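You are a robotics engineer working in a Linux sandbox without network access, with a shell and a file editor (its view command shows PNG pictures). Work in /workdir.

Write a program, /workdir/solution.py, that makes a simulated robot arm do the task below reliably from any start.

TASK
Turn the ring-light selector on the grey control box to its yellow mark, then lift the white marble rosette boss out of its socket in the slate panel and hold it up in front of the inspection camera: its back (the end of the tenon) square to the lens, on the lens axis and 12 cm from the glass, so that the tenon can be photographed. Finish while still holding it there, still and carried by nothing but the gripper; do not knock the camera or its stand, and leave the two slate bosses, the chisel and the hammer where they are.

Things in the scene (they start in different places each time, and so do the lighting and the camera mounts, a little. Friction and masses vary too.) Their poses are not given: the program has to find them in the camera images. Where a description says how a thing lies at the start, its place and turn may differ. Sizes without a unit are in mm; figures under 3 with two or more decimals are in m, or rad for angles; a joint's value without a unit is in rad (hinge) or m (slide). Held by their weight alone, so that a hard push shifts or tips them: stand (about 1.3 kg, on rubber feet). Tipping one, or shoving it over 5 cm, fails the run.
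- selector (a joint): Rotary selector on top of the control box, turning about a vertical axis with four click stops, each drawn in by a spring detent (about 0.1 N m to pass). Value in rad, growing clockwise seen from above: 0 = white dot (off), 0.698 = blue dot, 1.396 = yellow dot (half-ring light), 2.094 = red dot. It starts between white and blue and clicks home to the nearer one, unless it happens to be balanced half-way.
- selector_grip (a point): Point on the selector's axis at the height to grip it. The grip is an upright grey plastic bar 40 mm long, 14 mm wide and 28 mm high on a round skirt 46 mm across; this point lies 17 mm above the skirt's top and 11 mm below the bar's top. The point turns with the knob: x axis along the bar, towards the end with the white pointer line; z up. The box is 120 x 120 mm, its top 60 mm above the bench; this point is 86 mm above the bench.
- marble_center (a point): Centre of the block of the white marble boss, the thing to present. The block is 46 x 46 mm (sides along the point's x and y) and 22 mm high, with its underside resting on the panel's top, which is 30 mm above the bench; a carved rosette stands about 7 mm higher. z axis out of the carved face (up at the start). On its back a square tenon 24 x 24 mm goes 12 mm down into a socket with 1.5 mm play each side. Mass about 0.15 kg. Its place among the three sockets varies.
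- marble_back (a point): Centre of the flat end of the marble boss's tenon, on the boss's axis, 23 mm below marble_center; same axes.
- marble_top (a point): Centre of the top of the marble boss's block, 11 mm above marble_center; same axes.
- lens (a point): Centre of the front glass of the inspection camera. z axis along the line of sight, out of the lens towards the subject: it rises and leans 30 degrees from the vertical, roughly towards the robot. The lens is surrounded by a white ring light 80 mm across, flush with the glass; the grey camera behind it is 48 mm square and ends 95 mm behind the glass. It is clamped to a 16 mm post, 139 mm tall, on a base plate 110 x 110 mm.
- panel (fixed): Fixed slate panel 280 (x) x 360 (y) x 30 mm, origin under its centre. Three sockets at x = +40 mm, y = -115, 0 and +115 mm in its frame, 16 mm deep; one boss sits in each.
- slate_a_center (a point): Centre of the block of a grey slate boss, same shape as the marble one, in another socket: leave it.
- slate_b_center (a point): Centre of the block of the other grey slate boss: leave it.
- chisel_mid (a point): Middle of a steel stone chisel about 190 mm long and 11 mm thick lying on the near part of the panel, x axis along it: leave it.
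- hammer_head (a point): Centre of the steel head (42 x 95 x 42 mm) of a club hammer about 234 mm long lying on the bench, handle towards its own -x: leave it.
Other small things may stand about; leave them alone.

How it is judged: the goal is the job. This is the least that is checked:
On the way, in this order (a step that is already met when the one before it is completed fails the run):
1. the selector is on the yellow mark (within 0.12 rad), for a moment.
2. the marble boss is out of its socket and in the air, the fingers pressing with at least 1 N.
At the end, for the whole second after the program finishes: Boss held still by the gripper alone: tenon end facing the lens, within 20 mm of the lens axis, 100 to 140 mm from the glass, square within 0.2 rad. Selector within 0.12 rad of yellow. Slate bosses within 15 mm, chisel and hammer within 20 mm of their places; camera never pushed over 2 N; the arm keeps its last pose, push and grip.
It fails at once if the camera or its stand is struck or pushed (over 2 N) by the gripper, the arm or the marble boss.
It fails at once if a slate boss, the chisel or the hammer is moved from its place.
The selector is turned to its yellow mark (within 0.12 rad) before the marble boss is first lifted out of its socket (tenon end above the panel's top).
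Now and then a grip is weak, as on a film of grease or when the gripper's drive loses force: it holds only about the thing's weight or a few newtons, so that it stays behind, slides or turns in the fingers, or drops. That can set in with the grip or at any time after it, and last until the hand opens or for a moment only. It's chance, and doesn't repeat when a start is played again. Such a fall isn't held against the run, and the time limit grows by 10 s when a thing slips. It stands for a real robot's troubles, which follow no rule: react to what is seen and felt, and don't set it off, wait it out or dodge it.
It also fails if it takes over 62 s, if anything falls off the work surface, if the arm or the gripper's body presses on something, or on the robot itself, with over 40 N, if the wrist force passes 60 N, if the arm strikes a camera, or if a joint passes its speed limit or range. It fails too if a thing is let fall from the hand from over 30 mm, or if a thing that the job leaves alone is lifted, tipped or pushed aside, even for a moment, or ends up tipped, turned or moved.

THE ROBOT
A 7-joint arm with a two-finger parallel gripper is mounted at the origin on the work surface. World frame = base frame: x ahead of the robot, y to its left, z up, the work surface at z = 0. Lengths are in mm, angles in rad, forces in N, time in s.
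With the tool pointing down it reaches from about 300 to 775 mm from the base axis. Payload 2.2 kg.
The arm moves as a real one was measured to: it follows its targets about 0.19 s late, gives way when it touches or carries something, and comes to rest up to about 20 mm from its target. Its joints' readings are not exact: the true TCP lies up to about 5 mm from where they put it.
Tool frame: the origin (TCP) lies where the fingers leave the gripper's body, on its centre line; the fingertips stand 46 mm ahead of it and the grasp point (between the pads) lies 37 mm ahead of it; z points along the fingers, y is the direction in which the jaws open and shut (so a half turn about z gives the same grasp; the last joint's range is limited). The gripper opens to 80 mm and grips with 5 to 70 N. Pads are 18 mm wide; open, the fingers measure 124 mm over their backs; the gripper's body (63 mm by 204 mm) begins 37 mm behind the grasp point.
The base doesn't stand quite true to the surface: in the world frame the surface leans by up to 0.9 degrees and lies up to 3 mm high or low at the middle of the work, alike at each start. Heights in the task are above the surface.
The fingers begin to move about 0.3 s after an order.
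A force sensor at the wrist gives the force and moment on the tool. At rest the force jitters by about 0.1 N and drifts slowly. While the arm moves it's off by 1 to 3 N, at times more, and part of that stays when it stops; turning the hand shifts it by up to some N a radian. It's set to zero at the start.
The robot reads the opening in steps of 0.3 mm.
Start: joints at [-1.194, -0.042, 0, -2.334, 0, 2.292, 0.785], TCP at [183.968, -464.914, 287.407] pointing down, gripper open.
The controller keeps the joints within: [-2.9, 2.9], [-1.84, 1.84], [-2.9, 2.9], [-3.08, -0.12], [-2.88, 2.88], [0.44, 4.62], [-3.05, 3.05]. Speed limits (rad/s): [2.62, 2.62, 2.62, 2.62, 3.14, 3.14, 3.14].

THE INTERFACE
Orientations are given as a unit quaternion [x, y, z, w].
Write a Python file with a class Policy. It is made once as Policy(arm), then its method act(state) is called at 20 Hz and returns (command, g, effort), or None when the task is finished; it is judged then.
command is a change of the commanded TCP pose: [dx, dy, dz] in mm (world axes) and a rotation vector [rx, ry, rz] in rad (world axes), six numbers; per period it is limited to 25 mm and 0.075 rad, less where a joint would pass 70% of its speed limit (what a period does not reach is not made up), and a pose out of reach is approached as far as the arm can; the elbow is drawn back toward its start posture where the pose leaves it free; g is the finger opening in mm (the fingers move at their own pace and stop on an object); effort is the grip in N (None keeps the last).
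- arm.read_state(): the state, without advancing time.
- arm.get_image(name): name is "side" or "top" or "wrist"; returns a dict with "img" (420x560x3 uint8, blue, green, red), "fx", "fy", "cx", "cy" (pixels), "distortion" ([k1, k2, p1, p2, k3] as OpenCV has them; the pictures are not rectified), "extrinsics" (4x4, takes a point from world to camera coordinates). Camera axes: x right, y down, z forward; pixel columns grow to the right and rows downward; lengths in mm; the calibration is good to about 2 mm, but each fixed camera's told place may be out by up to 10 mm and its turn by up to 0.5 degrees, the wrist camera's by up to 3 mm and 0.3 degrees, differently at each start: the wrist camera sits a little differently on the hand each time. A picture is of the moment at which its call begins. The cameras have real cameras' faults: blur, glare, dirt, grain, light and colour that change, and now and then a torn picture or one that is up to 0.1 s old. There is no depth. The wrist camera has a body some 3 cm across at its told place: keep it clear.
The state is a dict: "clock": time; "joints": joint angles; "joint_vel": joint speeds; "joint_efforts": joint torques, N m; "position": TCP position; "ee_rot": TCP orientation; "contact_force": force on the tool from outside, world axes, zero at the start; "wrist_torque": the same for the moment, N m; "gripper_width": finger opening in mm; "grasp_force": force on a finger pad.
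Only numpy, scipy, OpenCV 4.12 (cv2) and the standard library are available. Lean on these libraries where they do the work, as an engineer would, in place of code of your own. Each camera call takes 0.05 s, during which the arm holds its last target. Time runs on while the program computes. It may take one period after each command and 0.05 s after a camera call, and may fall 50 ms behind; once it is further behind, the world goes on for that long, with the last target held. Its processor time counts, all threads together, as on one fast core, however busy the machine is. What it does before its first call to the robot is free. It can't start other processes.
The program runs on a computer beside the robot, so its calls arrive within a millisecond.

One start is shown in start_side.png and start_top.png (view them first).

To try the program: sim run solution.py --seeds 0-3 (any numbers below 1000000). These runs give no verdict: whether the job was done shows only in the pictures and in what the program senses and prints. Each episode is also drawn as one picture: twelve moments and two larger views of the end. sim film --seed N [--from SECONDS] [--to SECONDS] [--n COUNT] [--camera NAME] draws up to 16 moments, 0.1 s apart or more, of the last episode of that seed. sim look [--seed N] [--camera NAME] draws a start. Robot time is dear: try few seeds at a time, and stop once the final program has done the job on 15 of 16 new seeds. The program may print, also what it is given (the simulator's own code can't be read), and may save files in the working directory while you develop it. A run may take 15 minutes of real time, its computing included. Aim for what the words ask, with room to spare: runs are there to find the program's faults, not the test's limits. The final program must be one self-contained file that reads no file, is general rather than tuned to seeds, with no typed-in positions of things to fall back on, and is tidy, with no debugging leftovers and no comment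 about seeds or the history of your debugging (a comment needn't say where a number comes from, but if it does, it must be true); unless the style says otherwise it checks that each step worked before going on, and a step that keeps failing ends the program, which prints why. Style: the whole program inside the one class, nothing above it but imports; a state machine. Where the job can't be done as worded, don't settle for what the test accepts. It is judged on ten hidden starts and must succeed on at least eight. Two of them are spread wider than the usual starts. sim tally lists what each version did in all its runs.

View /workdir/start_side.png

View /workdir/start_top.png

```bash
cd /workdir; ls -la; sim --help; sim run --help; sim look --help; sim film --help; nproc; python3 -c "import cv2,scipy;print(cv2.__version__,scipy.__version__)"
```

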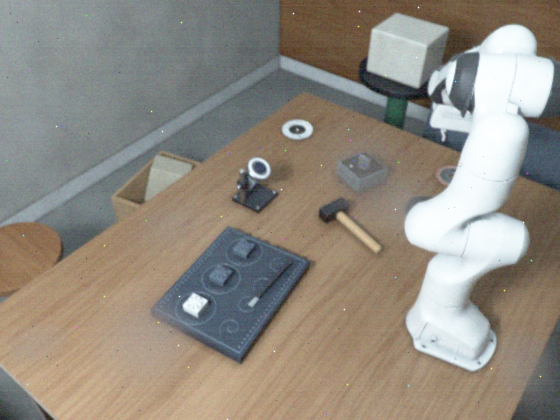

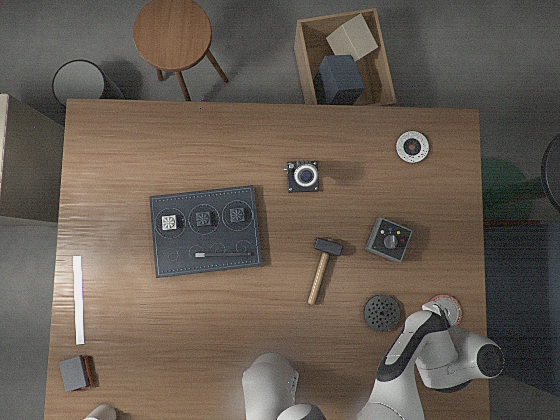

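```text
total 848
drwxr-xr-x  3 agent agent   4096 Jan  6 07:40 .
drwxr-xr-x 23 root  root    4096 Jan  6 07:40 ..
drwxr-xr-x  2 agent agent   4096 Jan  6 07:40 pics
-rw-r--r--  1 agent agent 375612 Jan  1  1970 start_side.png
-rw-r--r--  1 agent agent 476005 Jan  1  1970 start_top.png
usage: sim [-h] {run,look,film,tally} ...

positional arguments:
  {run,look,film,tally}

options:
  -h, --help            show this help message and exit
usage: sim run [-h] [--seeds SEEDS] [--film] program

positional arguments:
  program

options:
  -h, --help     show this help message and exit
  --seeds SEEDS
  --film
usage: sim look [-h] [--seed SEED] [--camera CAMERA]

options:
  -h, --help       show this help message and exit
  --seed SEED
  --camera CAMERA
usage: sim film [-h] [--seed SEED] [--from START] [--to STOP] [--n N]
                [--camera CAMERA]

options:
  -h, --help       show this help message and exit
  --seed SEED
  --from START
  --to STOP
  --n N
  --camera CAMERA
4
4.12.0 1.16.1
```

```bash
cd /workdir; for s in 0 1 2 3 4 5 6 7; do sim look --seed $s --camera top; done; sim look --seed 0 --camera wrist; sim look --seed 1; ls pics; sim tally
```

```text
picture: /workdir/pics/look_1.png
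picture: /workdir/pics/look_2.png
picture: /workdir/pics/look_3.png
picture: /workdir/pics/look_4.png
picture: /workdir/pics/look_5.png
picture: /workdir/pics/look_6.png
picture: /workdir/pics/look_7.png
picture: /workdir/pics/look_8.png
picture: /workdir/pics/look_9.png
picture: /workdir/pics/look_10.png
look_1.png
look_10.png
look_2.png
look_3.png
look_4.png
look_5.png
look_6.png
look_7.png
look_8.png
look_9.png
no runs yet
```

```bash
cd /workdir; python3 -c "
import cv2,numpy as np
I=[cv2.imread(f'pics/look_{i}.png') for i in range(1,11)]
print([i.shape for i in I])
cv2.imwrite('m.png',np.vstack([np.hstack(I[0:3]),np.hstack(I[3:6]),np.hstack(I[6:9])]))"
```

View /workdir/m.png

```text
[(420, 560, 3), (420, 560, 3), (420, 560, 3), (420, 560, 3), (420, 560, 3), (420, 560, 3), (420, 560, 3), (420, 560, 3), (420, 560, 3), (420, 560, 3)]
```

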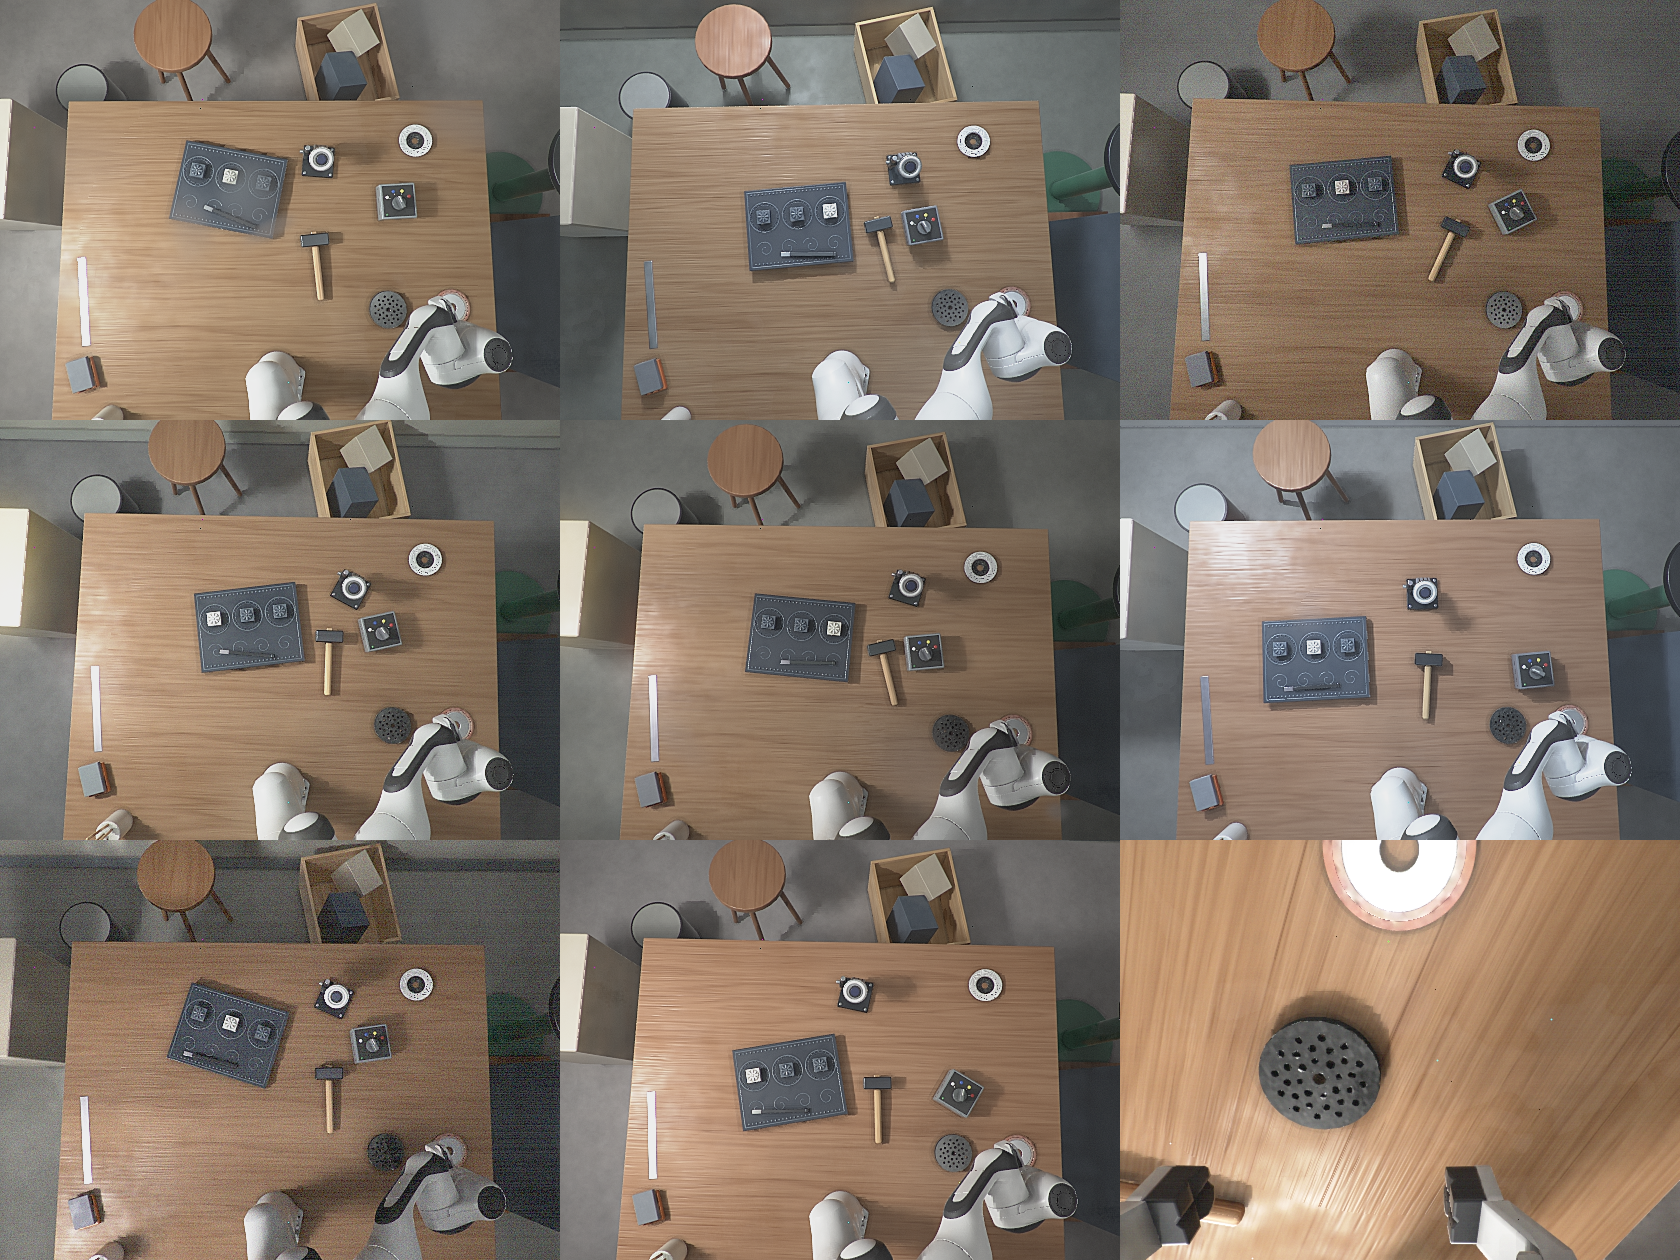

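```bash
cd /workdir; mkdir -p d; cat > probe0.py <<'E'
import numpy as np, pickle, time
class Policy:
    def __init__(s, arm):
        s.arm=arm
    def act(s, st):
        np.set_printoptions(precision=3,suppress=True)
        print(st)
        D={}
        for n in ['top','side','wrist']:
            D[n]=[s.arm.get_image(n) for i in range(3)]
            print(n,{k:v for k,v in D[n][0].items() if k!='img'})
        pickle.dump((st,D),open(f'd/p0_{time.time():.0f}_{np.random.randint(1000)}.pkl','wb'))
        return None
E
sim run probe0.py --seeds 0; ls d pics
```

```text
seed 0: ran (1.75 s)
  peaks (forces smoothed over 0.04 s; joint_speed as a share of its limit): {'wrist_N': 0.04, 'joint_speed': 0.0}
  printed:
    {'clock': 0.0, 'joints': array([-1.194, -0.039,  0.   , -2.335, -0.   ,  2.293,  0.785]), 'joint_vel': array([-0.001, -0.   , -0.001, -0.   ,  0.   ,  0.002,  0.   ]), 'joint_efforts': array([  0.027, -27.505,   0.07 ,  20.99 ,   0.459,   2.391,   0.055]), 'position': array([ 183.831, -464.558,  285.534]), 'ee_rot': array([ 0.827, -0.562, -0.002, -0.001]), 'contact_force': array([0., 0., 0.]), 'wrist_torque': array([-0.003, -0.002, -0.004]), 'grasp_force': 0.0, 'gripper_width': 80.47800000000001}
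    top {'fx': 401.74166666666673, 'fy': 401.74166666666673, 'cx': 279.5, 'cy': 209.5, 'distortion': array([-0.,  0.,  0.,  0.,  0.]), 'extrinsics': array([[  -0.01 ,   -1.   ,    0.013,   -4.533],
           [  -0.994,    0.009,   -0.106,  554.394],
           [   0.106,   -0.014,   -0.994, 1352.123],
           [   0.   ,    0.   ,    0.   ,    1.   ]])}
    side {'fx': 536.5733333333334, 'fy': 536.445, 'cx': 274.6116666666667, 'cy': 212.055, 'distortion': array([0., 0., 0., 0., 0.]), 'extrinsics': array([[  -0.768,   -0.64 ,    0.021,  410.8  ],
           [  -0.437,    0.5  ,   -0.748,  307.491],
           [   0.469,   -0.583,   -0.663, 1362.731],
           [   0.   ,    0.   ,    0.   ,    1.   ]])}
    wrist {'fx': 339.99875, 'fy': 339.955, 'cx': 275.39625, 'cy': 213.56875, 'distortion': array([-0.05 ,  0.052, -0.   ,  0.001, -0.015]), 'extrinsics': array([[ -0.93 ,  -0.368,  -0.   , -24.414],
           [ -0.341,   0.861,   0.378, 413.445],
           [ -0.139,   0.351,  -0.926, 527.453],
           [  0.   ,   0.   ,   0.   ,   1.   ]])}
1 run
d:
p0_1799221338_932.pkl

pics:
look_1.png
look_10.png
look_2.png
look_3.png
look_4.png
look_5.png
look_6.png
look_7.png
look_8.png
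look_9.png
```

```bash
cd /workdir; cat > t.py <<'E'
import pickle,glob,numpy as np,cv2
from scipy.spatial.transform import Rotation as R
np.set_printoptions(precision=3,suppress=True)
st,D=pickle.load(open(glob.glob('d/p0*')[0],'rb'))
T=np.eye(4);T[:3,:3]=R.from_quat(st['ee_rot']).as_matrix();T[:3,3]=st['position']
print(T)
print(np.linalg.inv(D['wrist'][0]['extrinsics']@T))
for n in D: print(n,np.linalg.inv(D[n][0]['extrinsics'])[:3,3])
c=D['top'][0];E=np.linalg.inv(c['extrinsics'])
def bp(u,v,z):
    d=E[:3,:3]@[(u-c['cx'])/c['fx'],(v-c['cy'])/c['fy'],1];return E[:3,3]+d*(z-E[2,3])/d[2]
print(bp(230,176,55),bp(321,158,160),bp(398,200,80))
cv2.imwrite('m.png',np.vstack([cv2.resize(c['img'][120:300,150:450],None,fx=4,fy=4,interpolation=cv2.INTER_CUBIC),cv2.resize(D['side'][0]['img'][120:300,150:450],None,fx=4,fy=4,interpolation=cv2.INTER_CUBIC)]))
E
python3 t.py
```

View /workdir/m.png

```text
[[   0.368   -0.93    -0.001  183.831]
 [  -0.93    -0.368    0.004 -464.558]
 [  -0.004    0.      -1.     285.534]
 [   0.       0.       0.       1.   ]]
[[  0.     -0.927  -0.374  82.338]
 [  1.      0.      0.     24.231]
 [  0.     -0.374   0.927 -46.872]
 [  0.      0.      0.      1.   ]]
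top [ 408.385    9.967 1403.115]
side [-189.026  904.474 1125.407]
wrist [ 191.66  -550.201  332.092]
[667.606 157.685  55.   ] [ 702.925 -140.712  160.   ] [ 577.331 -404.476   80.   ]
```

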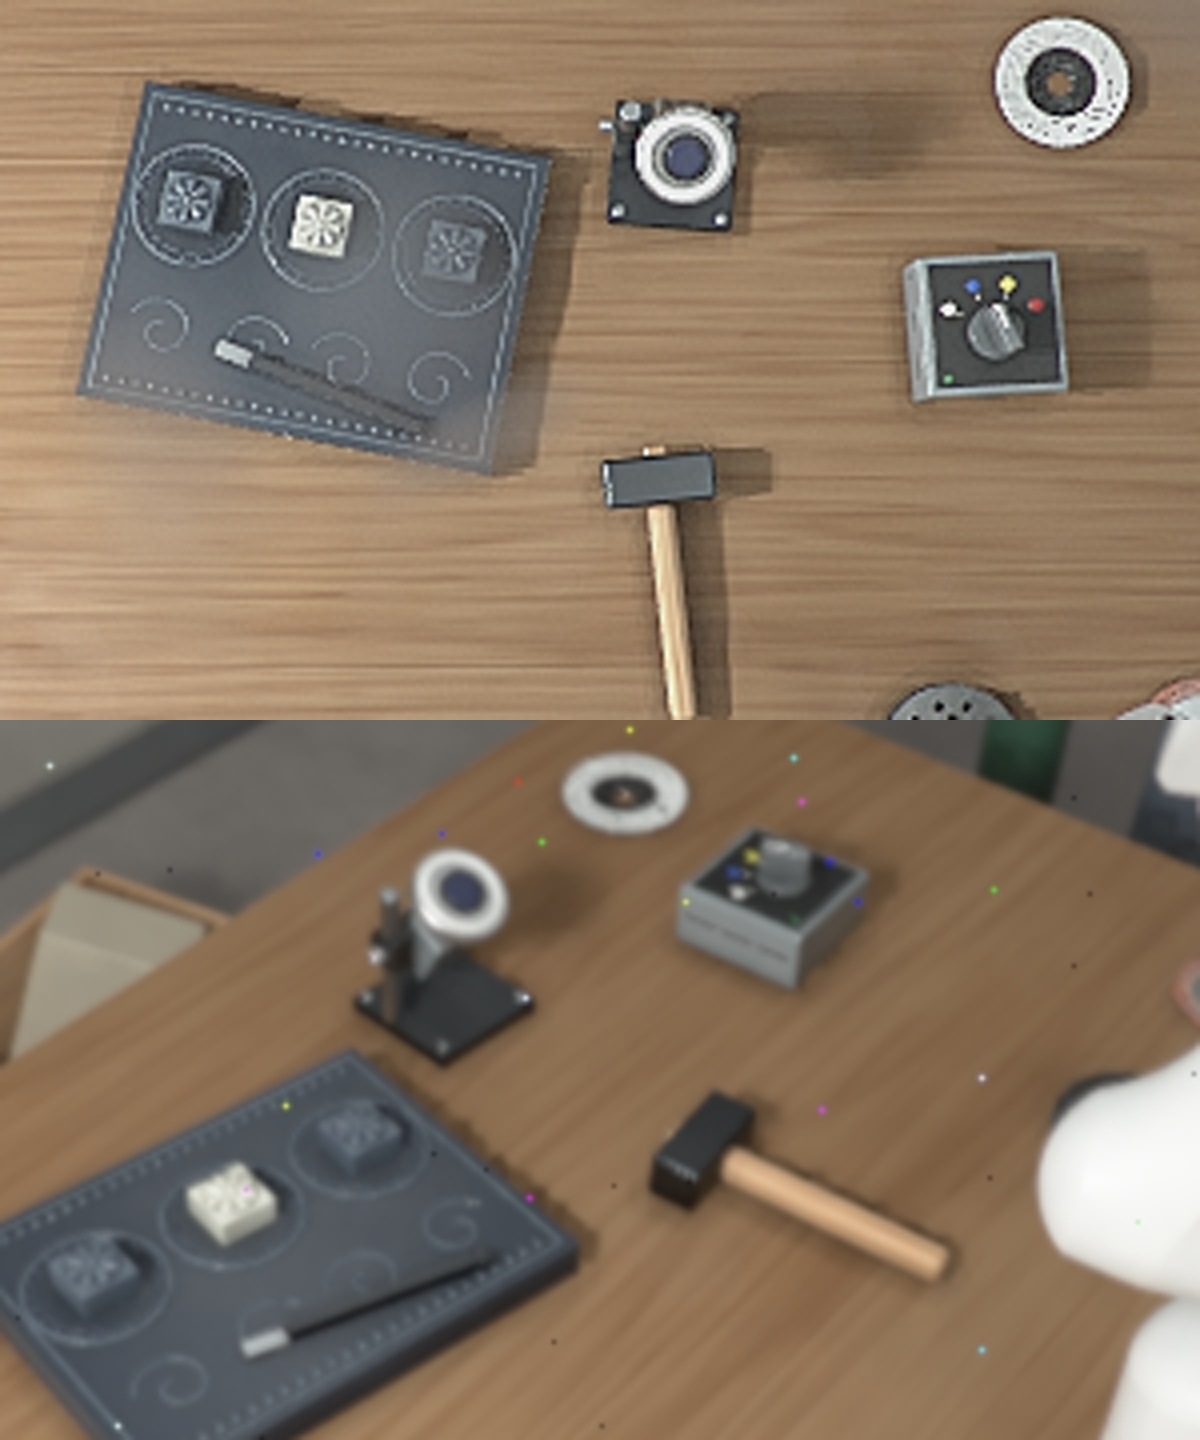

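```bash
cd /workdir; cat > probe1.py <<'E'
import numpy as np, pickle, time
from scipy.spatial.transform import Rotation as R
def down(yaw): return R.from_euler('z',yaw)*R.from_euler('x',np.pi)
class Policy:
    def __init__(s, arm):
        s.arm=arm; s.gen=s.run(); s.log=[]; s.pics=[]; s.g=80
    def act(s, st):
        s.st=st; s.p=np.array(st['position']); s.r=R.from_quat(st['ee_rot'])
        if not s.log: s.pc=s.p.copy(); s.rc=s.r
        s.log.append((st,s.pc.copy(),s.rc.as_quat()))
        try: p,r=next(s.gen)
        except StopIteration:
            pickle.dump((s.log,s.pics),open('d/p1.pkl','wb')); return None
        c=np.r_[p-s.pc,(r*s.rc.inv()).as_rotvec()]; s.pc=p; s.rc=r
        return c,s.g,20
    def go(s,p,r,hold=16):
        p=np.array(p,float);p0,r0=s.pc,s.rc; w=(r*r0.inv()).as_rotvec()
        n=int(max(np.linalg.norm(p-p0)/18,np.linalg.norm(w)/.06,5)*1.57)
        for i in range(1,n+1):
            a=.5-.5*np.cos(np.pi*i/n); yield p0+a*(p-p0),R.from_rotvec(a*w)*r0
        for i in range(hold): yield p,r
        print(round(s.st['clock'],2),'err',(s.p-p).round(1),(s.r*r.inv()).as_rotvec().round(3),s.st['contact_force'].round(1),s.st['joints'].round(2))
        s.pics.append((s.st,s.arm.get_image('wrist')))
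    def run(s):
        s.pics.append((s.st,s.arm.get_image('top')));s.pics.append((s.st,s.arm.get_image('side')))
        yield from s.go([577,-404,260],down(-.3))
        yield from s.go([577,-404,190],down(-.3))
        yield from s.go([577,-404,190],down(.5))
        yield from s.go([600,-300,330],down(0))
        yield from s.go([660,-140,330],down(0))
        yield from s.go([560,-140,330],R.from_euler('y',-.52)*down(0))
        yield from s.go([560,-60,300],R.from_euler('y',-.52)*down(0))
        yield from s.go([640,157,260],down(-.2))
        yield from s.go([667,157,160],down(-.2))
E
sim run probe1.py --seeds 0; python3 -c "
import pickle,cv2,numpy as np
L,P=pickle.load(open('d/p1.pkl','rb'));I=[p[1]['img'] for p in P[2:]]
cv2.imwrite('m.png',np.vstack([np.hstack(I[0:3]),np.hstack(I[3:6]),np.hstack(I[6:9])]))"
```

View /workdir/m.png

```text
seed 0: ran (16.0 s)
  peaks (forces smoothed over 0.04 s; joint_speed as a share of its limit): {'wrist_N': 2.77, 'joint_speed': 0.58}
  printed:
    2.6 err [-3.1  1.  -4. ] [-0.015 -0.011 -0.017] [-3.7 -0.8 -0.3] [-0.74  0.57  0.16 -1.55 -0.11  2.13  0.55]
    3.8 err [-1.9  0.4 -8.3] [ 0.001  0.012 -0.016] [-4.  -0.7 -0.4] [-0.69  0.68  0.09 -1.55 -0.08  2.22  0.54]
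    5.65 err [-0.9  0.7 -6.6] [ 0.007  0.003 -0.018] [-5.8 -3.8  0.1] [-0.72  0.68  0.13 -1.55 -0.1   2.22 -0.25]
    7.25 err [ 3.1 -4.6 -3.8] [-0.009 -0.007  0.022] [-4.9 -1.8 -0.3] [-0.51  0.42  0.05 -1.6  -0.03  2.02  0.31]
    8.8 err [ 0.1  0.4 -5.1] [ 0.006 -0.008  0.012] [-4.5 -1.8 -0.2] [-0.27  0.42  0.07 -1.6  -0.02  2.02  0.58]
    10.3 err [ 4.4 -1.8 -4.9] [ 0.006  0.017 -0.01 ] [-4.  -2.1 -1.4] [-0.3   0.03  0.07 -2.31  0.34  2.81  0.27]
    11.5 err [ 0.1 -0.9 -3. ] [0.006 0.011 0.011] [-4.3 -1.7 -2.4] [-0.2   0.03  0.11 -2.4   0.24  2.94  0.46]
    13.35 err [-2.5 -3.6 -4.3] [-0.004 -0.019  0.017] [-4.4 -1.4  0.1] [ 0.14  0.43  0.11 -1.77 -0.07  2.22  1.25]
    14.65 err [-2.9 -2.5 -5.2] [-0.007 -0.001  0.004] [-4.3 -1.5 -0.4] [ 0.18  0.66  0.06 -1.67 -0.06  2.33  1.25]
seed 0 drawn, picture: /workdir/pics/film_2_0.png
1 run
```

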